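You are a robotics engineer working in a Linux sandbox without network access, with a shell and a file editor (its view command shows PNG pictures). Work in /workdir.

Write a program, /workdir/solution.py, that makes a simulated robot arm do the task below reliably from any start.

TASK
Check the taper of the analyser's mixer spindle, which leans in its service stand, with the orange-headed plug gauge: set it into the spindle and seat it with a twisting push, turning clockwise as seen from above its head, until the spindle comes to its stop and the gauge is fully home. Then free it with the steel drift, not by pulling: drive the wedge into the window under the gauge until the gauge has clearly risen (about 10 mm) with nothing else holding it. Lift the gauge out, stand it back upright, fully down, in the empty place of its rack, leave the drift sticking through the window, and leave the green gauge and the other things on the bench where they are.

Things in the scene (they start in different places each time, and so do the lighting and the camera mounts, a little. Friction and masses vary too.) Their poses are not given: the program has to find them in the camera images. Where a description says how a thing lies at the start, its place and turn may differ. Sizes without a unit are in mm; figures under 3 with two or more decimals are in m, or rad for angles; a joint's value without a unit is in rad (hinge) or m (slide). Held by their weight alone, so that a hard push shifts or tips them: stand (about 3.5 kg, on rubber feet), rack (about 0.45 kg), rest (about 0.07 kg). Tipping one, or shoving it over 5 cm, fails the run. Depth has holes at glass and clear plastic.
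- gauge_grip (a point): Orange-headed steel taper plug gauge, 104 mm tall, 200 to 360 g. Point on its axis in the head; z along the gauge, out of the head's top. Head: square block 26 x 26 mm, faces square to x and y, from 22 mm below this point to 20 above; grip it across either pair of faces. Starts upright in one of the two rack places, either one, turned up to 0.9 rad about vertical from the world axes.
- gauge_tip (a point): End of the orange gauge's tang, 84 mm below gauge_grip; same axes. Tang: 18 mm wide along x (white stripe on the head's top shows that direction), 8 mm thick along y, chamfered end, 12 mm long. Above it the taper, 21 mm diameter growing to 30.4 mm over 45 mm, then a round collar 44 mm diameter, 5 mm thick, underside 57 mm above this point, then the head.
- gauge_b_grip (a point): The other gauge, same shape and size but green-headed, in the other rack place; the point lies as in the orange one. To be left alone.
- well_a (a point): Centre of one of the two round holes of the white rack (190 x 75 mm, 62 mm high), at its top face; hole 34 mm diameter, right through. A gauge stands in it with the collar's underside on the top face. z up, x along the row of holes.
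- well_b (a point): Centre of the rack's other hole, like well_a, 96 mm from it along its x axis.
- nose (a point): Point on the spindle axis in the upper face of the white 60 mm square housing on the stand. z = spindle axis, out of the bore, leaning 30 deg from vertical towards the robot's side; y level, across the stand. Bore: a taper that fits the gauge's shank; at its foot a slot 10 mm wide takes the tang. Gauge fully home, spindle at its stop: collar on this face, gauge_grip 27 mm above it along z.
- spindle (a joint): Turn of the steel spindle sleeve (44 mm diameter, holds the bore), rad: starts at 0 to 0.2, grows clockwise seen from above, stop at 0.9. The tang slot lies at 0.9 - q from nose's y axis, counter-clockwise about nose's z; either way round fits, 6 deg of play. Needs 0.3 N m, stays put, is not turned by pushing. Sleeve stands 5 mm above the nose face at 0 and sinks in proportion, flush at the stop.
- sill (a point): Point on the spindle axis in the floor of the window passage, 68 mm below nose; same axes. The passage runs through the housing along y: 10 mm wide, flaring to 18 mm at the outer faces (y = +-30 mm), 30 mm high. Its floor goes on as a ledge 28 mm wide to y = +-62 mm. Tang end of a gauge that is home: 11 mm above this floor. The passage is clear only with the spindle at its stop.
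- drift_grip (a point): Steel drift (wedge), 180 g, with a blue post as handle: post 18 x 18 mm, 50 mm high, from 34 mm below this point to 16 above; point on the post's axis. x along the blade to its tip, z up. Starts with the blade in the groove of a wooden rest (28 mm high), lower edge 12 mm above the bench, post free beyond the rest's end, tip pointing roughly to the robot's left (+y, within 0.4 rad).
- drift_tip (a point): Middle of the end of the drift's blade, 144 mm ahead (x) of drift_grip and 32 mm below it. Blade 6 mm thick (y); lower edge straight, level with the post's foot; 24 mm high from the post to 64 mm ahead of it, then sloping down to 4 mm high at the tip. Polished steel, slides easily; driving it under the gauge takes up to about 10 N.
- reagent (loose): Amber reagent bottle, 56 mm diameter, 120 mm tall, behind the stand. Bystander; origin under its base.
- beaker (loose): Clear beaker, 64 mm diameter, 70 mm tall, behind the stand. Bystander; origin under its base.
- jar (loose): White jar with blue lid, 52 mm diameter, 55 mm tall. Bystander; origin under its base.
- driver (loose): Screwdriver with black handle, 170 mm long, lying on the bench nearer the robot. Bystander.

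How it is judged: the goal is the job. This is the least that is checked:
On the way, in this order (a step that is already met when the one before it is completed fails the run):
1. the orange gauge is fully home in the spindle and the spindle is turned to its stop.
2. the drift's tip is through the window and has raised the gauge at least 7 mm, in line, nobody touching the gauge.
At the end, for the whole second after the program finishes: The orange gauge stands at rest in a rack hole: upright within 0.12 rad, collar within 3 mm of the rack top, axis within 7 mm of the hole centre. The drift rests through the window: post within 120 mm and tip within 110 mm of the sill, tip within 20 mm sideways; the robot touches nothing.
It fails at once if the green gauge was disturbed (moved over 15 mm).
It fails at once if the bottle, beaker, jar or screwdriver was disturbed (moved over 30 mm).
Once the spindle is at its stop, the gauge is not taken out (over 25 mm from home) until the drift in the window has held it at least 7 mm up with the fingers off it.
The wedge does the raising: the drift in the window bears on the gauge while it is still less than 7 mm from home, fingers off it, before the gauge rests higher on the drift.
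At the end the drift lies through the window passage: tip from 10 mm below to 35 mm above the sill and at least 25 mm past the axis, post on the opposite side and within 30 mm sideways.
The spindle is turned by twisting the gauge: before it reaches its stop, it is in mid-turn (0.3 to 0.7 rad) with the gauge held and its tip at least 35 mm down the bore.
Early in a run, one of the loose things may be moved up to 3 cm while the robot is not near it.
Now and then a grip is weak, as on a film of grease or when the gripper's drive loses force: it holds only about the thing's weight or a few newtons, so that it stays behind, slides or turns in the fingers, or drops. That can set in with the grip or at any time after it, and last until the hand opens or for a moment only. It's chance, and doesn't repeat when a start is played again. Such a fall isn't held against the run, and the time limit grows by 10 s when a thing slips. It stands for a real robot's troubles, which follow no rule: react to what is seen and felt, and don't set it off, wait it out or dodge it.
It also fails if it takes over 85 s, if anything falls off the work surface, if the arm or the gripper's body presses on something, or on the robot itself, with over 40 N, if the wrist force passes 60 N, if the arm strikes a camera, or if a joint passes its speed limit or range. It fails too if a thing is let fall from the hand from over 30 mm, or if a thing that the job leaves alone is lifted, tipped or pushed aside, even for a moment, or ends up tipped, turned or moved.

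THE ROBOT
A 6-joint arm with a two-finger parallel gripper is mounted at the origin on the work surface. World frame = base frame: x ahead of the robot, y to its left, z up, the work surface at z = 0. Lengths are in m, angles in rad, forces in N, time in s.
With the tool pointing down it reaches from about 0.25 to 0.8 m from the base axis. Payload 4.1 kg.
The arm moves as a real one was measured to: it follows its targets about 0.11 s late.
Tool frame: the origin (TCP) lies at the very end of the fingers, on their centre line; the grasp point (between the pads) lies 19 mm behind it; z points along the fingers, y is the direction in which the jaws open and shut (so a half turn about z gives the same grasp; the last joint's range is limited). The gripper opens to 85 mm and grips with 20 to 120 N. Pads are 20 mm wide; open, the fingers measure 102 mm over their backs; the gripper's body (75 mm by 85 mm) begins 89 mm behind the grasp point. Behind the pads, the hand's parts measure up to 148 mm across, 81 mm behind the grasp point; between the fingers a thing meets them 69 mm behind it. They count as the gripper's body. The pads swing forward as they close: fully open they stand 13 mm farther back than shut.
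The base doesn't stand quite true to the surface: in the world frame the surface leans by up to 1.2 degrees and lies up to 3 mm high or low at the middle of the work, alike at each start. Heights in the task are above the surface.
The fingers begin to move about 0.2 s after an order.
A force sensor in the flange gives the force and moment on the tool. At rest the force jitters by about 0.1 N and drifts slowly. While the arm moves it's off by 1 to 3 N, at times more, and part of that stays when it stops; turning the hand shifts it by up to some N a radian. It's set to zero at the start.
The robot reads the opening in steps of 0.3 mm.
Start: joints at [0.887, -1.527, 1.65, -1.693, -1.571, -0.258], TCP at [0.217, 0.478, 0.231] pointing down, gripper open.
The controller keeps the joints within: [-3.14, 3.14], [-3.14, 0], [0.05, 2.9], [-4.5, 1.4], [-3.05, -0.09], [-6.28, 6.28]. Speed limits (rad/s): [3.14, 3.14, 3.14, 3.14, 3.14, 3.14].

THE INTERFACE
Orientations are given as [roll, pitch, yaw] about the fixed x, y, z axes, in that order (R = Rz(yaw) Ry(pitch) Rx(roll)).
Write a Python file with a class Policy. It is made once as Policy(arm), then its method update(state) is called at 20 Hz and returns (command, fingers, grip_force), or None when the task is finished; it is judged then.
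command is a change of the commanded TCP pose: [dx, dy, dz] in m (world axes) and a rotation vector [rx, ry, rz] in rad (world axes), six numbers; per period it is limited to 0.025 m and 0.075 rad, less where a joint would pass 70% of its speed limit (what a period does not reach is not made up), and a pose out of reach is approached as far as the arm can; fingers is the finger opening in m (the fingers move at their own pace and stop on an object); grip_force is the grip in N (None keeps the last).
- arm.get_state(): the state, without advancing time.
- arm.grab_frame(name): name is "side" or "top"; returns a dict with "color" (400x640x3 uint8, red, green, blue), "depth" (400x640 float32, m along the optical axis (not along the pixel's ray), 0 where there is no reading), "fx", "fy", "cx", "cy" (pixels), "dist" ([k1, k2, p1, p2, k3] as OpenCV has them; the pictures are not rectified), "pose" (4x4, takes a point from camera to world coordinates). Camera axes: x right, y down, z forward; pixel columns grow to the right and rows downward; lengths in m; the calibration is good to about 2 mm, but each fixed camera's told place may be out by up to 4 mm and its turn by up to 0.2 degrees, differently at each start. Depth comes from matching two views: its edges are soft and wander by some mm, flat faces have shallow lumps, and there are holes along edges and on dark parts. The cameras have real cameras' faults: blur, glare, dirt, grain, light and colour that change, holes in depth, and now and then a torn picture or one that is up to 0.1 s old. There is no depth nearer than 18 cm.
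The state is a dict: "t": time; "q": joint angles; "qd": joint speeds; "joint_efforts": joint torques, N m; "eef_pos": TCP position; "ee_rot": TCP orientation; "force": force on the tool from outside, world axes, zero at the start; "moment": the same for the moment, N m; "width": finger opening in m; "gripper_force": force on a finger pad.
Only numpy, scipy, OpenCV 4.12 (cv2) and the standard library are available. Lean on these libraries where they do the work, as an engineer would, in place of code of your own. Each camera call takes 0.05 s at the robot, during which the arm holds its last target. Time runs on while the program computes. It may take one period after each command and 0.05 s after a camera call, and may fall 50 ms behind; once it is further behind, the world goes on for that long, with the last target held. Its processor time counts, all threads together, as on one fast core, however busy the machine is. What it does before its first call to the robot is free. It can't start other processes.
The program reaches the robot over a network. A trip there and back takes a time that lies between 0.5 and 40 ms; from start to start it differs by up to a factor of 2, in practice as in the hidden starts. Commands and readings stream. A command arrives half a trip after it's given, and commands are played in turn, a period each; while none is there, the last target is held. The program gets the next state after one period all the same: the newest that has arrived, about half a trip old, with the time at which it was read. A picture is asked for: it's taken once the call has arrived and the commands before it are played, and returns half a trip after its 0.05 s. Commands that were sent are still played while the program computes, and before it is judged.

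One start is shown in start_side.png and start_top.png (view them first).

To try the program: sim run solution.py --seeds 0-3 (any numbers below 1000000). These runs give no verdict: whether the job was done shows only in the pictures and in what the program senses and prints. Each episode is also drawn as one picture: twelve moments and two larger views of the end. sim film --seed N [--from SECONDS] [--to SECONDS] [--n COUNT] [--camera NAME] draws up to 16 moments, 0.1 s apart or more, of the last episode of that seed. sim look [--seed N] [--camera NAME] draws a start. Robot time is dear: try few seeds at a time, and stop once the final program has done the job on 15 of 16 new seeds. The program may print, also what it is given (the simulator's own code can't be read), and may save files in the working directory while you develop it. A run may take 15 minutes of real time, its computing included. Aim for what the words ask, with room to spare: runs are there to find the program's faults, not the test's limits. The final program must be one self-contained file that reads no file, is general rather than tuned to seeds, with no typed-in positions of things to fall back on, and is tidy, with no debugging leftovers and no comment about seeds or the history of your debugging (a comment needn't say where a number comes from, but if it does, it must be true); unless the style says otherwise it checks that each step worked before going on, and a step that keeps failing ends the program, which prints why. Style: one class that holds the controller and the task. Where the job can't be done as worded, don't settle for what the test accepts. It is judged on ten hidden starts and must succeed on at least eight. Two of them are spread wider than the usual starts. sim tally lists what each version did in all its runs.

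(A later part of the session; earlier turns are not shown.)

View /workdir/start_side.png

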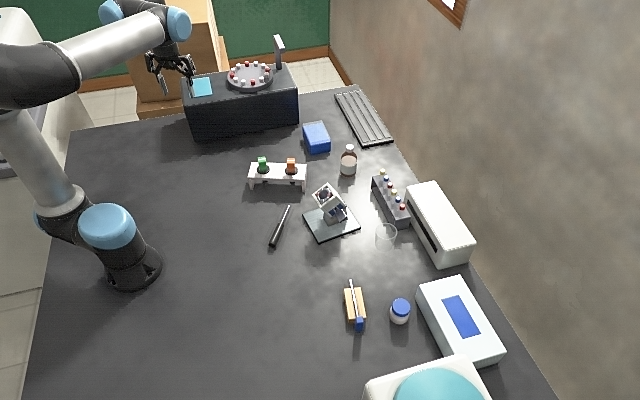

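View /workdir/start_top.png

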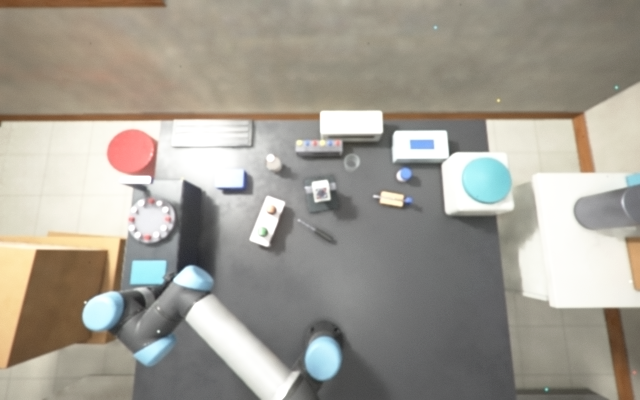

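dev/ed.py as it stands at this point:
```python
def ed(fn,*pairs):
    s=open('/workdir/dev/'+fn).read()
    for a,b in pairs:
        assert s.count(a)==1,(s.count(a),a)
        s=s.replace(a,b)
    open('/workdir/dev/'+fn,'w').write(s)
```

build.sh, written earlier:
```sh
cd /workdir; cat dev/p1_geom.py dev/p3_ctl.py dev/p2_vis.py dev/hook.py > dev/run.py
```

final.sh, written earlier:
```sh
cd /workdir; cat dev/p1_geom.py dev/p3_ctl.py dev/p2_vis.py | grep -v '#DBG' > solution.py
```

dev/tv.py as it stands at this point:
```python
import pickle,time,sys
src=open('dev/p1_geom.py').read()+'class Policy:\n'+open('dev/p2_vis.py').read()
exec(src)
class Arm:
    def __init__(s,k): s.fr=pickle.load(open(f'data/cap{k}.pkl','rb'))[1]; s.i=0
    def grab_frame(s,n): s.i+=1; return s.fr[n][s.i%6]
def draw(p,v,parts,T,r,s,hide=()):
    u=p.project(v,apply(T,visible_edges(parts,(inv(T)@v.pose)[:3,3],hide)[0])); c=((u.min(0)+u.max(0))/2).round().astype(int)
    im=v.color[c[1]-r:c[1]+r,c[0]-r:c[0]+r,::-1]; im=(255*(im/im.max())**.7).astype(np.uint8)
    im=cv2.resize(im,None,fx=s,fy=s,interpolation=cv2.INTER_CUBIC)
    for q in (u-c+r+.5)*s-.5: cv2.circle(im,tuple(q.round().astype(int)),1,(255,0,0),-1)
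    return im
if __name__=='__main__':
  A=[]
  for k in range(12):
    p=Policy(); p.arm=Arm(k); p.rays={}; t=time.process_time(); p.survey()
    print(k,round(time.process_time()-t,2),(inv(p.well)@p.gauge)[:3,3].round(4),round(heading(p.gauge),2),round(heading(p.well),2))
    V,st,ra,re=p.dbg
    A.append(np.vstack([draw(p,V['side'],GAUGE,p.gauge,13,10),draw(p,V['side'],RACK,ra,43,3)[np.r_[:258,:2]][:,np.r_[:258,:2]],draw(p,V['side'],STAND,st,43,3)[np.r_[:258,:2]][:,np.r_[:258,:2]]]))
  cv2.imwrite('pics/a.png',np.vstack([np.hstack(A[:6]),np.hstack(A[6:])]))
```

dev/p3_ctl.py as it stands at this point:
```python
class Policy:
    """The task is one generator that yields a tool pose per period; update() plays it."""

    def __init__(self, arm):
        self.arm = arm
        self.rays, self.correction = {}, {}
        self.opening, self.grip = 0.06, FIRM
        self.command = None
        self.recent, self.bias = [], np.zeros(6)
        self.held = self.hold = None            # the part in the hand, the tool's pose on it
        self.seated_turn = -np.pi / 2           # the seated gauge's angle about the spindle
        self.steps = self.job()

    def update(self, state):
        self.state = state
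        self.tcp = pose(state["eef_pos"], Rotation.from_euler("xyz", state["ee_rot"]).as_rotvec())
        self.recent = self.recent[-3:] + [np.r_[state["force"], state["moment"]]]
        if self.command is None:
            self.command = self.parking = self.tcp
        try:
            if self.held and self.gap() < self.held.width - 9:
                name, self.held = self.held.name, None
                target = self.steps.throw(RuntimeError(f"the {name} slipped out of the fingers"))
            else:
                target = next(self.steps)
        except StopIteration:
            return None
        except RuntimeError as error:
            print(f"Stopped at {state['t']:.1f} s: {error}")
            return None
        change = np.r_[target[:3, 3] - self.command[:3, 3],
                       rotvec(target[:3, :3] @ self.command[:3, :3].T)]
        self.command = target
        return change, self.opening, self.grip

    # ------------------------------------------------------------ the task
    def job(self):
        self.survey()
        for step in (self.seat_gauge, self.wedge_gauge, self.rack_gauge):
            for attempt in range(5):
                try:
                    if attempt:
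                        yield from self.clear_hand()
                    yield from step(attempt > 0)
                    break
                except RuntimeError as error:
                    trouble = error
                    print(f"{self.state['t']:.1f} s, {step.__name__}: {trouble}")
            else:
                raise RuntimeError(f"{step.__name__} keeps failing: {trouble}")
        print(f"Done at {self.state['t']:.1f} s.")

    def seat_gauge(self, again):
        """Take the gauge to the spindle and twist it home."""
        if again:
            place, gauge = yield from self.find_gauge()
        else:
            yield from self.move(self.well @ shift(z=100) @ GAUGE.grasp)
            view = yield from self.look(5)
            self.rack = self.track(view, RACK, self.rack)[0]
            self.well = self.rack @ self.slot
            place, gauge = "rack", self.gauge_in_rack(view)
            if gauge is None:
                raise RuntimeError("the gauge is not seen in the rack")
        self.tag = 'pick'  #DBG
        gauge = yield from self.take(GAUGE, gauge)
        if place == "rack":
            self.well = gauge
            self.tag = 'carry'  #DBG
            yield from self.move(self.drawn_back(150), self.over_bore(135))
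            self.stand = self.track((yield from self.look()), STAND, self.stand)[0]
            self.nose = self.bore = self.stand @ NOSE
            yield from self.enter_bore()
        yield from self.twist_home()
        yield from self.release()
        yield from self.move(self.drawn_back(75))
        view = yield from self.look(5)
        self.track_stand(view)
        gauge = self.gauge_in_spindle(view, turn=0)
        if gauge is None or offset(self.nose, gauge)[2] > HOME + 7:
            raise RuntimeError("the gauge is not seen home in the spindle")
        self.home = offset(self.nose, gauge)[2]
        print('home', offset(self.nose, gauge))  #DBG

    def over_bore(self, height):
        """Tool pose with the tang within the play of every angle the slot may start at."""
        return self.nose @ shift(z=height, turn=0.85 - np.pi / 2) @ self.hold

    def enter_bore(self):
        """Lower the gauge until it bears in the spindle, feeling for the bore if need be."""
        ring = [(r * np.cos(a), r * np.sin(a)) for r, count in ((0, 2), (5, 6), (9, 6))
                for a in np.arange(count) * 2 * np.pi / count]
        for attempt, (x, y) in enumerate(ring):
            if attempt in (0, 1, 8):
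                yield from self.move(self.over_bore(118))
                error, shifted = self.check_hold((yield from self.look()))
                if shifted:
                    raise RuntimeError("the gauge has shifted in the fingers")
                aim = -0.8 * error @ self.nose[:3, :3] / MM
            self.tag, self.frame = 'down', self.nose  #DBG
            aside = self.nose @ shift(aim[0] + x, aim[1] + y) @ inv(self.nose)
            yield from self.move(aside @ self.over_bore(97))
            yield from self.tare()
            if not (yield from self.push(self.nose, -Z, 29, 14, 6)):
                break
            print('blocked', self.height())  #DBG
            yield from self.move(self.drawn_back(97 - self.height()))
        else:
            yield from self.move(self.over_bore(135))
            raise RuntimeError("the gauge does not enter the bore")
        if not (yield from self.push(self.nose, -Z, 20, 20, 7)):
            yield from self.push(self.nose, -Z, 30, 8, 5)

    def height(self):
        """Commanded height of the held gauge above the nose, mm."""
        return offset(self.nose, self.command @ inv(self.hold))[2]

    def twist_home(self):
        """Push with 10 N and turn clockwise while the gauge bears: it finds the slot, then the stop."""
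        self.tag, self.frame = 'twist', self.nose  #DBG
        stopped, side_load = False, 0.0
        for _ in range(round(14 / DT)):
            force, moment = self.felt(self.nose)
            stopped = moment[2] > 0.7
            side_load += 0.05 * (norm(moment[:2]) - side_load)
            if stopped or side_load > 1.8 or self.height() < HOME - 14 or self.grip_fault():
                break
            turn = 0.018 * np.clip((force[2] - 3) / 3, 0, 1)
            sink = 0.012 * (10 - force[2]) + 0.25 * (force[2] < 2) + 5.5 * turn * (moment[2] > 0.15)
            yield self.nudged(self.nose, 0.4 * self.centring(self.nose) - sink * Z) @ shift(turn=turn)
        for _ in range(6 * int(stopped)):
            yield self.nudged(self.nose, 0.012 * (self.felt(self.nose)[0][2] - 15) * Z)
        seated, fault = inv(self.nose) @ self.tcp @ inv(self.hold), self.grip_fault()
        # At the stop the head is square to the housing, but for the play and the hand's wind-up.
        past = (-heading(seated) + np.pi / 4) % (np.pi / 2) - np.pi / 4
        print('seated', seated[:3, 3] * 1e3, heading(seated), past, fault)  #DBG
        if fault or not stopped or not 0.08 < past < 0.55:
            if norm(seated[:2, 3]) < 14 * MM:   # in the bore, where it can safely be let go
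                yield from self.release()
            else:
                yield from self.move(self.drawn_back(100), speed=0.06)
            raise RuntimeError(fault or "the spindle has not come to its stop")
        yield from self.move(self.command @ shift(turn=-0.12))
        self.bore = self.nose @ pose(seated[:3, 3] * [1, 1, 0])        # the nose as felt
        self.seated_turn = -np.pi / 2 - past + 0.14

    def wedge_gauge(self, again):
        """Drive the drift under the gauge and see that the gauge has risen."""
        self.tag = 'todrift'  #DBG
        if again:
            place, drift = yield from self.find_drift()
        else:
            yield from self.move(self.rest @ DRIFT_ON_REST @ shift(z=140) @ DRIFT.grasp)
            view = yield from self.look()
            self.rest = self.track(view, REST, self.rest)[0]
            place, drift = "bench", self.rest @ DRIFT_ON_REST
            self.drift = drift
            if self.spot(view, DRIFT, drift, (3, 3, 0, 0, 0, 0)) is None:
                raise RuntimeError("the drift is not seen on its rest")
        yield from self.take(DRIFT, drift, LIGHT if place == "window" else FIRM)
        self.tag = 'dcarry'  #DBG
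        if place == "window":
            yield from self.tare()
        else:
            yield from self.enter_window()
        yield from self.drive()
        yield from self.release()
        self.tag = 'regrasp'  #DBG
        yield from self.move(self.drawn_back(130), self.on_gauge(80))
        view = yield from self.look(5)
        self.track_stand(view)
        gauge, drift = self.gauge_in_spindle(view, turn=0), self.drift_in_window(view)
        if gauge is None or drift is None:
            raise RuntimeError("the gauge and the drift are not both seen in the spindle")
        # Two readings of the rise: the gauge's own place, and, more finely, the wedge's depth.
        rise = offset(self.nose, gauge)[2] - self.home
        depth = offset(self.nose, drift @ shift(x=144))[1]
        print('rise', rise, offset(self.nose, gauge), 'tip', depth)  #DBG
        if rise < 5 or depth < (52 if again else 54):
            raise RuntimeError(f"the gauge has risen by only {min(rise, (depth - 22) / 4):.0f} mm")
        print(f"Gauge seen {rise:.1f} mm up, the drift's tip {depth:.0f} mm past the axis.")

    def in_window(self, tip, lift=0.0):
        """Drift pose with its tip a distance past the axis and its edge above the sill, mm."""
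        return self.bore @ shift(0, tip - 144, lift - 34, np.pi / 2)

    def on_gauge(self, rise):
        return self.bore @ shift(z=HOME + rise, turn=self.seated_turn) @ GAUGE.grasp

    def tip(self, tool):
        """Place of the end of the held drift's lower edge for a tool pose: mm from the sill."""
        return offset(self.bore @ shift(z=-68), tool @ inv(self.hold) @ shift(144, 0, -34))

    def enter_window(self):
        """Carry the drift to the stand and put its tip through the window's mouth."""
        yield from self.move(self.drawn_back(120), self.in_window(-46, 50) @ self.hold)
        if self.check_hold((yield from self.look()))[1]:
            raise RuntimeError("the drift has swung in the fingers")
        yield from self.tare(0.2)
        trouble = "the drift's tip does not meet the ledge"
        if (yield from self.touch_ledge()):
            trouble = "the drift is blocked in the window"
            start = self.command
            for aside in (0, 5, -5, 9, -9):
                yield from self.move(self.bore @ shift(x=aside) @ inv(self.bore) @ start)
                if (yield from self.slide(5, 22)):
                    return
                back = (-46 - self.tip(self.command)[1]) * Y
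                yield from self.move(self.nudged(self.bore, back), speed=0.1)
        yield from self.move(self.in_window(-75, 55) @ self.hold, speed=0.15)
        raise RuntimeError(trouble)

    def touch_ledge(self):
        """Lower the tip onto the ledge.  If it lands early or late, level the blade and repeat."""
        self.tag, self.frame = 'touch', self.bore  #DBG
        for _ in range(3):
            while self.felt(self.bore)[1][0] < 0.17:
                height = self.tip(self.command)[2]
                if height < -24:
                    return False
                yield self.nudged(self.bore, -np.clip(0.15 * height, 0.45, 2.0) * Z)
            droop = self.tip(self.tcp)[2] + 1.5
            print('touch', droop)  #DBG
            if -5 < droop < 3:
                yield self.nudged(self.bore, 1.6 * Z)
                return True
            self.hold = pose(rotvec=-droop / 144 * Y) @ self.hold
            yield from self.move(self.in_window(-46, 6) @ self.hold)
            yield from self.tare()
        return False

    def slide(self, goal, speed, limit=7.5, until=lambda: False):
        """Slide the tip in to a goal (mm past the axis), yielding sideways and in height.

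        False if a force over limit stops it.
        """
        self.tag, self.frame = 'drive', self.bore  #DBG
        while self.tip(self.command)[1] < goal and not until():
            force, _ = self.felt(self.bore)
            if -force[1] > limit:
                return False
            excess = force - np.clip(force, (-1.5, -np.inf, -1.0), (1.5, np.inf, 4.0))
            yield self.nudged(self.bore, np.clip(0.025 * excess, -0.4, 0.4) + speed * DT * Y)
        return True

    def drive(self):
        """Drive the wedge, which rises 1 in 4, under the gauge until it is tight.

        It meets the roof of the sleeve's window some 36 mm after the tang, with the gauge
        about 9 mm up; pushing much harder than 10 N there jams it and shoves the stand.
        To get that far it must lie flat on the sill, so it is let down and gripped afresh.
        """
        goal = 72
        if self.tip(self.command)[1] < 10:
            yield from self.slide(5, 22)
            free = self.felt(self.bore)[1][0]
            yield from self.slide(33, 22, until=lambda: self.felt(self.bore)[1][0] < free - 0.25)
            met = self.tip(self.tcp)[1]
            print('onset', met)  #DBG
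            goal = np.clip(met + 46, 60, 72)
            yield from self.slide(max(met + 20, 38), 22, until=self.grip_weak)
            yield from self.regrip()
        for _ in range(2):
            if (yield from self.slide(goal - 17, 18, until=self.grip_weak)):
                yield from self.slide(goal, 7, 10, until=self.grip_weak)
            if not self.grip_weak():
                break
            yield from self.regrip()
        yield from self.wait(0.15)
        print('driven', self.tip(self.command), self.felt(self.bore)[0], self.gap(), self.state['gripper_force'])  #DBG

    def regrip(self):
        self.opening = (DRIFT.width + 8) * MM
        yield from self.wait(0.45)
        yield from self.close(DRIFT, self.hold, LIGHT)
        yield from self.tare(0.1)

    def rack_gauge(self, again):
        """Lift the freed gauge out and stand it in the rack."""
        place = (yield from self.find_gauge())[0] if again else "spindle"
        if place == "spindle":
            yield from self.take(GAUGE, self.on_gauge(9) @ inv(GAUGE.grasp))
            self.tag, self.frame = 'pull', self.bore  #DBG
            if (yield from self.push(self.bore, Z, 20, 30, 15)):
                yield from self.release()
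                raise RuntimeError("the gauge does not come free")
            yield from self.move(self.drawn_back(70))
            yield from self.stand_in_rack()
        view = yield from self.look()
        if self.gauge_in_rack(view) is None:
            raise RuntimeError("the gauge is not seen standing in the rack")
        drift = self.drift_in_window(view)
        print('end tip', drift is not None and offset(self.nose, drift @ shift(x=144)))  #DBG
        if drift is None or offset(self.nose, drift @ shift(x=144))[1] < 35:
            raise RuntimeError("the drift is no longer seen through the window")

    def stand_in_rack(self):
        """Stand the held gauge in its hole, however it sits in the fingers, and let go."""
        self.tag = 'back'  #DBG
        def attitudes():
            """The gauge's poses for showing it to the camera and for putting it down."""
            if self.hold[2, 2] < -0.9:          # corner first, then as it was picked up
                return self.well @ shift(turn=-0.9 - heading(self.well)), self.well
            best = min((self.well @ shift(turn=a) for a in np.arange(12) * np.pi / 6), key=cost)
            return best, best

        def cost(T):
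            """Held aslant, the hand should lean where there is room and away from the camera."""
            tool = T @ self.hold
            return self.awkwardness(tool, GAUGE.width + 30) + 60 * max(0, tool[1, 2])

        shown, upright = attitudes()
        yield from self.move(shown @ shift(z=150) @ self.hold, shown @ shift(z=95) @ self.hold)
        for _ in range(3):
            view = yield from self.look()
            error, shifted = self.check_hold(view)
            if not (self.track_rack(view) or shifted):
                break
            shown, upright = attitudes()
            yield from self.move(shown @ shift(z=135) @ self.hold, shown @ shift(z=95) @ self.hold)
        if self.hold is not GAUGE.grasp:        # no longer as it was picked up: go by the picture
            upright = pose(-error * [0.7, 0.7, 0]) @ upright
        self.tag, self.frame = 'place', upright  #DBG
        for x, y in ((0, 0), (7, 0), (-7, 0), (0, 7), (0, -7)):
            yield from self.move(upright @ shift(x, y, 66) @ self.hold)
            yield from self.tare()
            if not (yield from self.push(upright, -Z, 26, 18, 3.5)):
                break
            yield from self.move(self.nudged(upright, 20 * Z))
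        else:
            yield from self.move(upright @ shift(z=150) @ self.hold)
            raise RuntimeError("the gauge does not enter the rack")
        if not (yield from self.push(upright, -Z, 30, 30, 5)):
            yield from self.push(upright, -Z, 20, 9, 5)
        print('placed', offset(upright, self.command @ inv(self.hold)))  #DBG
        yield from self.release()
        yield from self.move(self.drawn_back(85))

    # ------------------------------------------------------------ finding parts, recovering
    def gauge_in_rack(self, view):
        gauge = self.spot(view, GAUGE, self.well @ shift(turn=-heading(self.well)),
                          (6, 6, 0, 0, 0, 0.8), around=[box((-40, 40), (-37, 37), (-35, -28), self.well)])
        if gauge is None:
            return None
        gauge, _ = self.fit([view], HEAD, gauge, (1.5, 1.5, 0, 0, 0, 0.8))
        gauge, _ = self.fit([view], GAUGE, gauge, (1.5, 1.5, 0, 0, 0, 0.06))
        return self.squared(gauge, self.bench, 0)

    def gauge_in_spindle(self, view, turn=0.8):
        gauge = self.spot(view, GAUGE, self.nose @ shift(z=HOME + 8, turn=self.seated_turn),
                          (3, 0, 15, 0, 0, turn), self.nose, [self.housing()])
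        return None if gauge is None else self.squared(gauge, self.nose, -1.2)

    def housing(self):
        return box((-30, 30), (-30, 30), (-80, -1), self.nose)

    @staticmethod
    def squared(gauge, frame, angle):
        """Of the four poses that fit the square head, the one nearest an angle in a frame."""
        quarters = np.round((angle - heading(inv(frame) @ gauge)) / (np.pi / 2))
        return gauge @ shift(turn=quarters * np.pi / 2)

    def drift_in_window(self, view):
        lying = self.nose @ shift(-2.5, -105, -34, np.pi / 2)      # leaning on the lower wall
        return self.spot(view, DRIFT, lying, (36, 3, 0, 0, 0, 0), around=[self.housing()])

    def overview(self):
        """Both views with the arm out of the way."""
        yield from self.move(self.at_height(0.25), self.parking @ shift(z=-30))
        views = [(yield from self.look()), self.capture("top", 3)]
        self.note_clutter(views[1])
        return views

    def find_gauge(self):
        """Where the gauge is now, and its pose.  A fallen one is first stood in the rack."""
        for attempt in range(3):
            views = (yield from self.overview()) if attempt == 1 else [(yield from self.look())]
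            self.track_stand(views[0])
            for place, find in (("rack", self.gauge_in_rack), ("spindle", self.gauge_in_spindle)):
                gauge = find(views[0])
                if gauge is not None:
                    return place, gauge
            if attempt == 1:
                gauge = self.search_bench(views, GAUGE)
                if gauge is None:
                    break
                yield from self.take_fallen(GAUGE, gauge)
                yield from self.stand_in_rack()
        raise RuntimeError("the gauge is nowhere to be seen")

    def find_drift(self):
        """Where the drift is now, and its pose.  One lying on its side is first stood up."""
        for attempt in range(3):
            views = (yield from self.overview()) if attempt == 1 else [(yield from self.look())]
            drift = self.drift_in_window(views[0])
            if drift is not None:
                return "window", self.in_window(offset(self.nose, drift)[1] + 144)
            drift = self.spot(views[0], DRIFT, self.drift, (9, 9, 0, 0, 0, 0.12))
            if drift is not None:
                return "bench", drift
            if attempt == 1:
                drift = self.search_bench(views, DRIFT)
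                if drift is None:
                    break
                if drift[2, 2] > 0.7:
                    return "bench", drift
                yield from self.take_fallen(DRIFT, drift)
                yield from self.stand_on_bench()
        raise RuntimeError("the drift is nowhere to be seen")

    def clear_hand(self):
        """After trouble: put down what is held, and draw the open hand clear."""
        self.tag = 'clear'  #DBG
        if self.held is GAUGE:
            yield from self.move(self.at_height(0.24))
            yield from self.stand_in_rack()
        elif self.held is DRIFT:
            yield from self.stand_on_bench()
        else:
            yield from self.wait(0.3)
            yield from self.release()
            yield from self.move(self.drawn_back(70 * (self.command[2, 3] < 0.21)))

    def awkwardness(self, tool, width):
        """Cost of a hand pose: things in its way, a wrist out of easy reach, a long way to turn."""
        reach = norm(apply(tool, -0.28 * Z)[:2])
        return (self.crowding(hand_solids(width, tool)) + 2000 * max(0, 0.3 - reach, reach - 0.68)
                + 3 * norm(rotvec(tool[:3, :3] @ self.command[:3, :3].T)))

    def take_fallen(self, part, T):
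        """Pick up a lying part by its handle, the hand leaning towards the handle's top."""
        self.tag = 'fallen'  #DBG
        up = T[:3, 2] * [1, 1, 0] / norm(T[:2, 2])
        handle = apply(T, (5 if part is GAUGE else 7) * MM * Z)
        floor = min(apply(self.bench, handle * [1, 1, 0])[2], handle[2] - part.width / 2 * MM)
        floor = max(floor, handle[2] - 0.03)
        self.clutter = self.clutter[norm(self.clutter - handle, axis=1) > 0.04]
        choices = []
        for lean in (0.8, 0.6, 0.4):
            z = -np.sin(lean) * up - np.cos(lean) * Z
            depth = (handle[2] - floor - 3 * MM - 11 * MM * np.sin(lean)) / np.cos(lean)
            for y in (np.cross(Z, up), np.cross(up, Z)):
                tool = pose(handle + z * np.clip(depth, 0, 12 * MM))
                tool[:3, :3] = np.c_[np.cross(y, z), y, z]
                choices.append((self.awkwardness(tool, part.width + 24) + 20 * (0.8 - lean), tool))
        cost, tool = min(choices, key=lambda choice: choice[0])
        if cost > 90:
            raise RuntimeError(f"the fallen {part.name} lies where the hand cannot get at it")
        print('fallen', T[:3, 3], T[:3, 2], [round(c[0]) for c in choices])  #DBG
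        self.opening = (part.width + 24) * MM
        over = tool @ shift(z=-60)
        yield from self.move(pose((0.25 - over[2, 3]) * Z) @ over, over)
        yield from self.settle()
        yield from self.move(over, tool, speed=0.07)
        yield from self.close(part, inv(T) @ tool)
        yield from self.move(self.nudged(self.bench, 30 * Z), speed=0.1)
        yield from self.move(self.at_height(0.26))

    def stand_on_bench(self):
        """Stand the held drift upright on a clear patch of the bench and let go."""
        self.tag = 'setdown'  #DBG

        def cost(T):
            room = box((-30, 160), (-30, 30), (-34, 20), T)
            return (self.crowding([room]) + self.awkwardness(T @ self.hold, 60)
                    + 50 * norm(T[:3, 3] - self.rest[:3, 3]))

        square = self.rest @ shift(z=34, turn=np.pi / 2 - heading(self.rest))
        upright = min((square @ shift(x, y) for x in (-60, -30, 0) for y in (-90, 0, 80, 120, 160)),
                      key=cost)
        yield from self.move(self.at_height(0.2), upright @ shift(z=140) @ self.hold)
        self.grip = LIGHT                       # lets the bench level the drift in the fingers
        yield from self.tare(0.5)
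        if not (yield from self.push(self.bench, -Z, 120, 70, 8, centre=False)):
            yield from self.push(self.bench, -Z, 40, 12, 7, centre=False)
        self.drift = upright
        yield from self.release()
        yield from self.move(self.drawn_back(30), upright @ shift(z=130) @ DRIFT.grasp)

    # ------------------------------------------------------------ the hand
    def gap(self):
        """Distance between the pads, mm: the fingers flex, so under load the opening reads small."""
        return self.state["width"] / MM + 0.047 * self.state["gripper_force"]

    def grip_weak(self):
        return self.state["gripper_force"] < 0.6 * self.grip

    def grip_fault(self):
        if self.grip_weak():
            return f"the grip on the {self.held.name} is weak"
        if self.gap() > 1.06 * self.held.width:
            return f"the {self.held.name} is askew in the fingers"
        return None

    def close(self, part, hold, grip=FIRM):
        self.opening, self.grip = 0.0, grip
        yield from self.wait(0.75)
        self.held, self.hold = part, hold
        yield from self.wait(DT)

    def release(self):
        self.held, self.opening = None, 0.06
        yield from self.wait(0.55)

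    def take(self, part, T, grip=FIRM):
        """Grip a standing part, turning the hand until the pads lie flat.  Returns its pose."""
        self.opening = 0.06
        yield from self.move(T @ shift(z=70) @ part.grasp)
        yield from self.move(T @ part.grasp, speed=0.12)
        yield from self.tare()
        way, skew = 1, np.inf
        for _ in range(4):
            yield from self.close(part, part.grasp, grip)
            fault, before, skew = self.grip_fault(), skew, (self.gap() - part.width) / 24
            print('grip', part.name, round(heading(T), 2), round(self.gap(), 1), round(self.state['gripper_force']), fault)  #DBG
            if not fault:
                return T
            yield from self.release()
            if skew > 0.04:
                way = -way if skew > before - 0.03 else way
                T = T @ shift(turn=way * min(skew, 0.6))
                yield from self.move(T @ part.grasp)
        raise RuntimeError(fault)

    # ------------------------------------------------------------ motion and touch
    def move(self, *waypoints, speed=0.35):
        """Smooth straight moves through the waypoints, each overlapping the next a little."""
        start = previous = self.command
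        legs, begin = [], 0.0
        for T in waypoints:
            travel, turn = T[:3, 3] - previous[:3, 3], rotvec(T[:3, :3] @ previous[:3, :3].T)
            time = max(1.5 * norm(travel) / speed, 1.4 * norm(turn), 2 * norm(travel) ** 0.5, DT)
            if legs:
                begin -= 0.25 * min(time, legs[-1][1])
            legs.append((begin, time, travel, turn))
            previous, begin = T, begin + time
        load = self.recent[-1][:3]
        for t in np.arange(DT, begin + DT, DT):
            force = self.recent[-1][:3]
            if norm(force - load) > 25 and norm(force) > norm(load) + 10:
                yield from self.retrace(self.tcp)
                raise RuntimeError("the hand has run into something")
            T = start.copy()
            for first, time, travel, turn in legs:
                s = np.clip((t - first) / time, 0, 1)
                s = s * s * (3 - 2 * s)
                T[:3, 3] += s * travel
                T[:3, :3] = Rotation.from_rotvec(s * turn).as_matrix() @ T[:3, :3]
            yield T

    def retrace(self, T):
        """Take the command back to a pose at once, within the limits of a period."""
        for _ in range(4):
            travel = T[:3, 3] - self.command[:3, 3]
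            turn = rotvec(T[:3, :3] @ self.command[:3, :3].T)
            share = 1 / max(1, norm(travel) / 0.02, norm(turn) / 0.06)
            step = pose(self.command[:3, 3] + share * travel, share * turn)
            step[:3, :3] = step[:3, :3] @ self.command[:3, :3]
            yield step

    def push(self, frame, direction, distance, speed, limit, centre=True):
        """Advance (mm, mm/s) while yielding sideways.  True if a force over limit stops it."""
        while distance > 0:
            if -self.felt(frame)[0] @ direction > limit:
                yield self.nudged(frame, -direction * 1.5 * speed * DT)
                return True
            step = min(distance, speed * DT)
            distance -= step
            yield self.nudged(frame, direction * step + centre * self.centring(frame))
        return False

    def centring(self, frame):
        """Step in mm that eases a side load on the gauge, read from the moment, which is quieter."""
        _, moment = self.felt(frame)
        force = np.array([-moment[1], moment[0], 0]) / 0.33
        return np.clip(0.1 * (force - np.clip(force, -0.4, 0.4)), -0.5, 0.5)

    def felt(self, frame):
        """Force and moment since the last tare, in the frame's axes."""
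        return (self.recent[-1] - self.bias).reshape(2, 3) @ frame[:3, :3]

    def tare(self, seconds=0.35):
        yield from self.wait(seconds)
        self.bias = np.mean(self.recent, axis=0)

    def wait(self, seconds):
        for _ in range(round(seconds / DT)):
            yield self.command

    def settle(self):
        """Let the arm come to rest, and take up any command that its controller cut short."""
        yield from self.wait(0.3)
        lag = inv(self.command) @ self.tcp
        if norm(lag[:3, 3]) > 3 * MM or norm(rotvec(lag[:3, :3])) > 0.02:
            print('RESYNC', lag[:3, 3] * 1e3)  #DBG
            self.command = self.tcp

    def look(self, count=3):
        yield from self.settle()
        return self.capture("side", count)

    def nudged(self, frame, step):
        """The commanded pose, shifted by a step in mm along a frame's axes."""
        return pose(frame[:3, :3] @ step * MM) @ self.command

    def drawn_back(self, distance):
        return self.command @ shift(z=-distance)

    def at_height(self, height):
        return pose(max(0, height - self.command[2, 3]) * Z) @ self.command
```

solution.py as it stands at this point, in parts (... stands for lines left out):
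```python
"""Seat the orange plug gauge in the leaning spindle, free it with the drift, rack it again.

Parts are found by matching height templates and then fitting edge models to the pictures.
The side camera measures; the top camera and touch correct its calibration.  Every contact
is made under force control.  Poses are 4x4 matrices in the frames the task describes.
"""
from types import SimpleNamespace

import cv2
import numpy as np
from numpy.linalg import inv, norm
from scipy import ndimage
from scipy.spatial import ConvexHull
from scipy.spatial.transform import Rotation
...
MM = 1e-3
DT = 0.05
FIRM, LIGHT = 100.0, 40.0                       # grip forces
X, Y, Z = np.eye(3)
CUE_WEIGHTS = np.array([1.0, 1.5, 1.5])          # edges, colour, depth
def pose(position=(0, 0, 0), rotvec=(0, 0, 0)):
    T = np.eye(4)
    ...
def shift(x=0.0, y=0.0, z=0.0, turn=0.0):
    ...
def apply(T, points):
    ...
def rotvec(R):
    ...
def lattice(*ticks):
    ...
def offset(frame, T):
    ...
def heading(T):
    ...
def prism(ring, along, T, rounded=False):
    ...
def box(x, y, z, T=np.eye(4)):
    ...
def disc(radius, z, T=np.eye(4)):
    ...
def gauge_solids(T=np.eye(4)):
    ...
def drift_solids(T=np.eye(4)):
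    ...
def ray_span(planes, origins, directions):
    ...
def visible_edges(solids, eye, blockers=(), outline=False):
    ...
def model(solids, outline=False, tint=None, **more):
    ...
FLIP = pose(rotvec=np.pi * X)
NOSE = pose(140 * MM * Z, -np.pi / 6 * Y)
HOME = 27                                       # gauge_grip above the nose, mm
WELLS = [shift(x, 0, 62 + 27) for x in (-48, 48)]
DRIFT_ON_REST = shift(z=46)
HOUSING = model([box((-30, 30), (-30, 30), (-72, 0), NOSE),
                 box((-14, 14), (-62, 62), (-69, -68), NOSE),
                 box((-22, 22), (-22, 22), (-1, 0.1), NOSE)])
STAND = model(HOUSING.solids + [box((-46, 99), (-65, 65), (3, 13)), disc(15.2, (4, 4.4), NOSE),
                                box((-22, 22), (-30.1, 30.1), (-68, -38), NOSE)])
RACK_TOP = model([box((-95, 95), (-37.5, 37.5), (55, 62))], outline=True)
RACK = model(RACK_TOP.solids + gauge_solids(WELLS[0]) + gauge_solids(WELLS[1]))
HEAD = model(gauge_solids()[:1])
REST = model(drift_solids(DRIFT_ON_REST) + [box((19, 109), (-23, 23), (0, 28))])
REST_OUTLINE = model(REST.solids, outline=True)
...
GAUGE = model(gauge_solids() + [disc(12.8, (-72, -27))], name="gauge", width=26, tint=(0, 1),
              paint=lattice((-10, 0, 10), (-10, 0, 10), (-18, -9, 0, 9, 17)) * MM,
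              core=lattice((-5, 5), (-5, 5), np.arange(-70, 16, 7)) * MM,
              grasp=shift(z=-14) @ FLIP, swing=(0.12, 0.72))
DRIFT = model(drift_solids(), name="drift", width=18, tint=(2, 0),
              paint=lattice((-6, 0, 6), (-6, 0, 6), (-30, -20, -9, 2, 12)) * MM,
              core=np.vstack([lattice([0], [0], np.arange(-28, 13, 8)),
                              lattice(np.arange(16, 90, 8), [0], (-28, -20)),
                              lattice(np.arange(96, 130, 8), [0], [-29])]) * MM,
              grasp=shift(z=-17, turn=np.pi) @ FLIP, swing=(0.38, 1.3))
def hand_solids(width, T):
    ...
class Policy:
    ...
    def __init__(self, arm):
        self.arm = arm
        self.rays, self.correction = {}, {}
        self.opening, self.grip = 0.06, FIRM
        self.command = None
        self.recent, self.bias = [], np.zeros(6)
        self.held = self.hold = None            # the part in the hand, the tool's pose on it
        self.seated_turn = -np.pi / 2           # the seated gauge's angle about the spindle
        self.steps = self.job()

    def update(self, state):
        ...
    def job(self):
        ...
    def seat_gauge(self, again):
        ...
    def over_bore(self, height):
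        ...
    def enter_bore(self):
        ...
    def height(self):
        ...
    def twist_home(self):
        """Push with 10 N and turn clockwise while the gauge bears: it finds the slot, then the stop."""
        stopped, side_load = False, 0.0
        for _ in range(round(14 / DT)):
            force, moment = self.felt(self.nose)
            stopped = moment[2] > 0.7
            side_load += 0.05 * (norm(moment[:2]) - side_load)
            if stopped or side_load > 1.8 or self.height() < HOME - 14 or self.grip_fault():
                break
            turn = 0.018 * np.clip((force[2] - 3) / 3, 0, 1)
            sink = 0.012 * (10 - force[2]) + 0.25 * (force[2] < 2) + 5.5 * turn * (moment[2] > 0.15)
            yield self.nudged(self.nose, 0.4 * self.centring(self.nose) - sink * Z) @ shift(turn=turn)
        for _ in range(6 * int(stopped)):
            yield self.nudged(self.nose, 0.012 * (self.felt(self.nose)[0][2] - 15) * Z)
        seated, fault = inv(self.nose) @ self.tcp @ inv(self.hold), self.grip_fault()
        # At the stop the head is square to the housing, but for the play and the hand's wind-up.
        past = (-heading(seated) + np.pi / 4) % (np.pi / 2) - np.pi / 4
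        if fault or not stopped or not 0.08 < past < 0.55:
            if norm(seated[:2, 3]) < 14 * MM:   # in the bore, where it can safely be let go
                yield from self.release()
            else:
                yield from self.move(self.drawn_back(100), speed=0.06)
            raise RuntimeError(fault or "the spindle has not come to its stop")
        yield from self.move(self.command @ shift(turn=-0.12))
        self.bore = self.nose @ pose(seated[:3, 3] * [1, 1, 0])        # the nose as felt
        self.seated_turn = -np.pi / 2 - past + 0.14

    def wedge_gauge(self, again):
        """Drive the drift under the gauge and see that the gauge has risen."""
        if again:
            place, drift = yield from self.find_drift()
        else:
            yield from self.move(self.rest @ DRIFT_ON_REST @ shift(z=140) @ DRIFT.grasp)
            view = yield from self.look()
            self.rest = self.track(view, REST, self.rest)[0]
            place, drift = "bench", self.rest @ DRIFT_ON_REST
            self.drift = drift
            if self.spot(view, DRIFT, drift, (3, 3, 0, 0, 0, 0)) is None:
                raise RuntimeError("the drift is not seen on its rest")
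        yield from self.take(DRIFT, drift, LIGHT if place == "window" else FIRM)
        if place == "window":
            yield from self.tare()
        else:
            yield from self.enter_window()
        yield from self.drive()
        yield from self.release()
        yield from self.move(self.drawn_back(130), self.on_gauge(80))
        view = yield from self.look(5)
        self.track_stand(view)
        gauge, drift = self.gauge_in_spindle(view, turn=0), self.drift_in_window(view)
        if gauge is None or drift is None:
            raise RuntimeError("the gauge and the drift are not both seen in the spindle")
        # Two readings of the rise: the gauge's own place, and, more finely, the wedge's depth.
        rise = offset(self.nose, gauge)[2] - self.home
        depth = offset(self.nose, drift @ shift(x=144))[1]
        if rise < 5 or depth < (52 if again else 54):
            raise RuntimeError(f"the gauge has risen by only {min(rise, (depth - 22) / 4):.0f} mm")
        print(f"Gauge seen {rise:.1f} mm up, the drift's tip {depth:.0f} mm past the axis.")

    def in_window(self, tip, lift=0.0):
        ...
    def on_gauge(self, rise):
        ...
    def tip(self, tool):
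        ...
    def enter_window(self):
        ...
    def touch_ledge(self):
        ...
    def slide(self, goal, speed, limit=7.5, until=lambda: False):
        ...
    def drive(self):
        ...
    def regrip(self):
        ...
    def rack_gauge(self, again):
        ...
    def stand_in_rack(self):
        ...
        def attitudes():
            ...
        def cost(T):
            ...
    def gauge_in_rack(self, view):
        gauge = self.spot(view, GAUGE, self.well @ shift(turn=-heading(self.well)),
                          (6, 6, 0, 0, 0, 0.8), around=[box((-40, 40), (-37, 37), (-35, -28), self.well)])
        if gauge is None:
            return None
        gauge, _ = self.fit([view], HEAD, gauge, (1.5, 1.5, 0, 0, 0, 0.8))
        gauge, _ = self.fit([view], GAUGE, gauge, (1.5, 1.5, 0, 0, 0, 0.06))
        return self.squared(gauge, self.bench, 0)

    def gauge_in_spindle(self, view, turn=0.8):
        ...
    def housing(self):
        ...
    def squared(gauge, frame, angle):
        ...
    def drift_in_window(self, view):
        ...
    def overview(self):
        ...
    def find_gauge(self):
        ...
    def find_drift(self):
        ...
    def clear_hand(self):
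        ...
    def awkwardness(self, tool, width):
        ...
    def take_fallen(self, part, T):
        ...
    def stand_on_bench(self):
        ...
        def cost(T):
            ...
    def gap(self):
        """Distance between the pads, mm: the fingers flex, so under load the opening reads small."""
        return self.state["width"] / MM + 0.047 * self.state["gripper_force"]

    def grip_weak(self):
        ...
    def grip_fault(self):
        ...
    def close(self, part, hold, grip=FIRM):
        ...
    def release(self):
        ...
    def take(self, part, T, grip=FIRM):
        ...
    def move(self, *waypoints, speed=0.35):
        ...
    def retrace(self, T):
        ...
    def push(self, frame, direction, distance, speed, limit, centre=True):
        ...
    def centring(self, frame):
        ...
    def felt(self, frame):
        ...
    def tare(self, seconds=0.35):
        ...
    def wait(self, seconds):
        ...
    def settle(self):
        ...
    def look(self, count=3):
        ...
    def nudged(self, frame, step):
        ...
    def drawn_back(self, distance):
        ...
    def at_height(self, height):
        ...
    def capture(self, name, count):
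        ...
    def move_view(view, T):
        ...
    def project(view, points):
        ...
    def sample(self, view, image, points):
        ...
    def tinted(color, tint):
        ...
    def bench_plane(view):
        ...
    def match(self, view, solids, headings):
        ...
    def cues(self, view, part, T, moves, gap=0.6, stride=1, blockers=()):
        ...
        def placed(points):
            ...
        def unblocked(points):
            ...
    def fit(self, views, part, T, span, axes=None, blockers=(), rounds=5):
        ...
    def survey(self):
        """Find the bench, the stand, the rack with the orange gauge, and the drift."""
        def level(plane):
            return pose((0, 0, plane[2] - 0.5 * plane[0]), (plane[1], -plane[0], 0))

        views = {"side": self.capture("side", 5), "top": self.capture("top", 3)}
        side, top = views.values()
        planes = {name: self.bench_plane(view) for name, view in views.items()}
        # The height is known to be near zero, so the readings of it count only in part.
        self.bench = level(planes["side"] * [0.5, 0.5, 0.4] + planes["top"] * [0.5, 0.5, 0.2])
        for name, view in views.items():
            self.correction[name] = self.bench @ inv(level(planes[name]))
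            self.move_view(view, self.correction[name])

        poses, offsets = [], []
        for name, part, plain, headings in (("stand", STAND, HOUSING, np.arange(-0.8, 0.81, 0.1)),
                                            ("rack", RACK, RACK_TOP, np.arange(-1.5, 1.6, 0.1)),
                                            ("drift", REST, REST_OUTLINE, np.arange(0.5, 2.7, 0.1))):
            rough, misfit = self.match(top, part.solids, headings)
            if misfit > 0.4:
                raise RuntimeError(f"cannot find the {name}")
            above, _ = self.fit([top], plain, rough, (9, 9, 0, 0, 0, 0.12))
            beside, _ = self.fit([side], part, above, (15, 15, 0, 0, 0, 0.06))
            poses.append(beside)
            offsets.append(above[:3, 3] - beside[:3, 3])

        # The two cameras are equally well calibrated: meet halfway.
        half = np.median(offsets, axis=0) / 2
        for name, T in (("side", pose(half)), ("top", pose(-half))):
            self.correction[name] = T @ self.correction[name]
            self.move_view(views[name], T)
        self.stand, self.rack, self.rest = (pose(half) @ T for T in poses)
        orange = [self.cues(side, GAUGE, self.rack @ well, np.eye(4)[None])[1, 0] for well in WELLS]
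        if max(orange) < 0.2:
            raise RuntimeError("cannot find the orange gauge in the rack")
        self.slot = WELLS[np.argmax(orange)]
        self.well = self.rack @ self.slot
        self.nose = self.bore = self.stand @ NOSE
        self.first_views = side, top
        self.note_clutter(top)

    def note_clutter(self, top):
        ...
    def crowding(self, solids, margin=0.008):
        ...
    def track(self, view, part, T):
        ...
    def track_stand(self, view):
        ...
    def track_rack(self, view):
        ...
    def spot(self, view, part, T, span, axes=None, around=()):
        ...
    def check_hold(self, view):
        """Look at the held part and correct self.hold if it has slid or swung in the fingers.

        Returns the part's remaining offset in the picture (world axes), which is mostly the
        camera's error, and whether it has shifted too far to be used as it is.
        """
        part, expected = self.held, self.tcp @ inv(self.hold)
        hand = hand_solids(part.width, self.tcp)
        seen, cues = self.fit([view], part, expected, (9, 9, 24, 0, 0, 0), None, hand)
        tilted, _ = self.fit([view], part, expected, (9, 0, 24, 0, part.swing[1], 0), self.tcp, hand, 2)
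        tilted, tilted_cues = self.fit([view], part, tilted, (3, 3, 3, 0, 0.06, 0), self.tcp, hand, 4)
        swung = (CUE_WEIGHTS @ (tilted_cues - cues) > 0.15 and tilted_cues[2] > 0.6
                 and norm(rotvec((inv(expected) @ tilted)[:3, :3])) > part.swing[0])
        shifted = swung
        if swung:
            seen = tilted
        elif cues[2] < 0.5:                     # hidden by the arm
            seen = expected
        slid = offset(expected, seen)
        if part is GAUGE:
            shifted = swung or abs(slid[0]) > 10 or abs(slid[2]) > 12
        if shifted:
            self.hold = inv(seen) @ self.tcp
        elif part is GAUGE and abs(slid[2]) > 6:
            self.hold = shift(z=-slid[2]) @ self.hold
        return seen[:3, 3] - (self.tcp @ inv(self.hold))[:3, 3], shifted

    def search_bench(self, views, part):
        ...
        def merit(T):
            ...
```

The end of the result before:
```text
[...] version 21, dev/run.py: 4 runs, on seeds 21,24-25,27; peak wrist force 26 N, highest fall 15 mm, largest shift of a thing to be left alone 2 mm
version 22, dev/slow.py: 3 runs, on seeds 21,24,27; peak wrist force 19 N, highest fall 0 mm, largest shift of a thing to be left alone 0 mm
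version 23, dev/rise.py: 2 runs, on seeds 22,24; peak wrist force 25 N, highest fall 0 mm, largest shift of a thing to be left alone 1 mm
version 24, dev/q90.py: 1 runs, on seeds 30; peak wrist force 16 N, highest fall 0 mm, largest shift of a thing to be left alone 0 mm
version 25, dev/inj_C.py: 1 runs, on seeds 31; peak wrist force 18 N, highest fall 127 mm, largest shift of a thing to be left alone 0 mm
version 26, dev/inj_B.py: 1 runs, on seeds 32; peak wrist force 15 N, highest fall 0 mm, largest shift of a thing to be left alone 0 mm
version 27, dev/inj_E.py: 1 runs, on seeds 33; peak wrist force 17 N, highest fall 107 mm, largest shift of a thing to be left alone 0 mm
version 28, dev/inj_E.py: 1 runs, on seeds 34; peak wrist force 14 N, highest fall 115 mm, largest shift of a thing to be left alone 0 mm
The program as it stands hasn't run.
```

```bash
cd /workdir/dev; python3 - <<'E'
from ed import ed
ed('p1_geom.py',('''The side camera measures; the top camera and touch correct its calibration.  Every contact
is made under force control.  Poses are 4x4 matrices in the frames the task describes.''',
'''The side camera measures; the top camera and touch correct its calibration.  Inserting,
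twisting and wedging are guided by the wrist force.  Each step is checked, and tried again
after a slip or a drop.  Poses are 4x4 matrices in the frames the task describes.'''))
ed('p3_ctl.py',
('''        self.command = None
        self.recent''','''        self.state = self.tcp = self.command = self.parking = None
        self.recent'''),
('''        self.seated_turn = -np.pi / 2           # the seated gauge's angle about the spindle
''','''        self.bench = self.stand = self.rack = self.rest = self.drift = None
        self.nose = self.bore = None            # the spindle's nose as seen, and as felt
        self.slot = self.well = None            # the gauge's place in the rack, and in the world
        self.first_views = self.clutter = None
        self.home = HOME                        # the seated gauge's height as seen, mm
        self.seated_turn = -np.pi / 2           # the seated gauge's angle about the spindle
'''),
('''"""Push with 10 N and turn clockwise while the gauge bears: it finds the slot, then the stop."""''',
 '''"""Push with 10 N and turn clockwise: the tang finds the slot, the spindle its stop."""'''),
('''            yield self.nudged(self.nose, 0.4 * self.centring(self.nose) - sink * Z) @ shift(turn=turn)
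''','''            step = 0.4 * self.centring(self.nose) - sink * Z
            yield self.nudged(self.nose, step) @ shift(turn=turn)
'''),
('''        gauge = self.spot(view, GAUGE, self.well @ shift(turn=-heading(self.well)),
                          (6, 6, 0, 0, 0, 0.8), around=[box((-40, 40), (-37, 37), (-35, -28), self.well)])
''','''        rack_top = box((-40, 40), (-37, 37), (-35, -28), self.well)
        gauge = self.spot(view, GAUGE, self.well @ shift(turn=-heading(self.well)),
                          (6, 6, 0, 0, 0, 0.8), around=[rack_top])
'''),
('''"""Distance between the pads, mm: the fingers flex, so under load the opening reads small."""''',
 '''"""Distance between the pads, mm: under load the opening reads small."""'''),
('''        self.tag = 'setdown'  #DBG

''','''        self.tag = 'setdown'  #DBG
'''),
('''            place, drift = "bench", self.rest @ DRIFT_ON_REST
            self.drift = drift
''','''            self.drift = self.rest @ DRIFT_ON_REST
            place, drift = "bench", self.drift
'''),
)
ed('p2_vis.py',
('''        for name, part, plain, headings in (("stand", STAND, HOUSING, np.arange(-0.8, 0.81, 0.1)),
                                            ("rack", RACK, RACK_TOP, np.arange(-1.5, 1.6, 0.1)),
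                                            ("drift", REST, REST_OUTLINE, np.arange(0.5, 2.7, 0.1))):
''','''        for name, part, plain, headings in (
                ("stand", STAND, HOUSING, np.arange(-0.8, 0.81, 0.1)),
                ("rack", RACK, RACK_TOP, np.arange(-1.5, 1.6, 0.1)),
                ("drift", REST, REST_OUTLINE, np.arange(0.5, 2.7, 0.1))):
'''),
('''        self.first_views = side, top
''','''        self.drift = self.rest @ DRIFT_ON_REST
        self.first_views = side, top
'''),
('''        tilted, _ = self.fit([view], part, expected, (9, 0, 24, 0, part.swing[1], 0), self.tcp, hand, 2)
        tilted, tilted_cues = self.fit([view], part, tilted, (3, 3, 3, 0, 0.06, 0), self.tcp, hand, 4)
''','''        coarse, fine = (9, 0, 24, 0, part.swing[1], 0), (3, 3, 3, 0, 0.06, 0)
        tilted, _ = self.fit([view], part, expected, coarse, self.tcp, hand, 2)
        tilted, tilted_cues = self.fit([view], part, tilted, fine, self.tcp, hand, 4)
'''))
E
cd ..; sh dev/final.sh; sh dev/build.sh; python3 -m py_compile solution.py; awk 'length>100{print FNR": "$0}' solution.py; python3 -m pyflakes solution.py 2>&1 | head; grep -n "tag\b\|self.frame\|self.note(" solution.py; sim run solution.py --seeds 100-103
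```

```text
710:         """Step in mm that eases a side load on the gauge, read from the moment, which is quieter."""
seed 100: ran (55.31 s, 1.7 s of it while the program computed)
  peaks (forces smoothed over 0.04 s; joint_speed as a share of its limit): {'wrist_N': 14.37, 'joint_speed': 0.33}
  printed:
    Gauge seen 11.8 mm up, the drift's tip 60 mm past the axis.
    Done at 53.8 s.
seed 101: ran (54.13 s, 1.61 s of it while the program computed)
  peaks (forces smoothed over 0.04 s; joint_speed as a share of its limit): {'wrist_N': 15.52, 'joint_speed': 0.39}
  printed:
    Gauge seen 8.1 mm up, the drift's tip 59 mm past the axis.
    Done at 52.6 s.
seed 102: ran (54.48 s, 1.54 s of it while the program computed)
  peaks (forces smoothed over 0.04 s; joint_speed as a share of its limit): {'wrist_N': 21.26, 'joint_speed': 0.36}
  printed:
    Gauge seen 8.1 mm up, the drift's tip 60 mm past the axis.
    Done at 53.0 s.
seed 103: ran (61.25 s, 1.66 s of it while the program computed)
  peaks (forces smoothed over 0.04 s; joint_speed as a share of its limit): {'wrist_N': 16.37, 'joint_speed': 0.34}
  printed:
    Gauge seen 9.8 mm up, the drift's tip 59 mm past the axis.
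    Done at 59.7 s.
seed 100 drawn, picture: /workdir/pics/film_60_100.png
seed 101 drawn, picture: /workdir/pics/film_60_101.png
seed 102 drawn, picture: /workdir/pics/film_60_102.png
seed 103 drawn, picture: /workdir/pics/film_60_103.png
4 run
```

View /workdir/pics/film_60_103.png

View /workdir/pics/film_60_102.png

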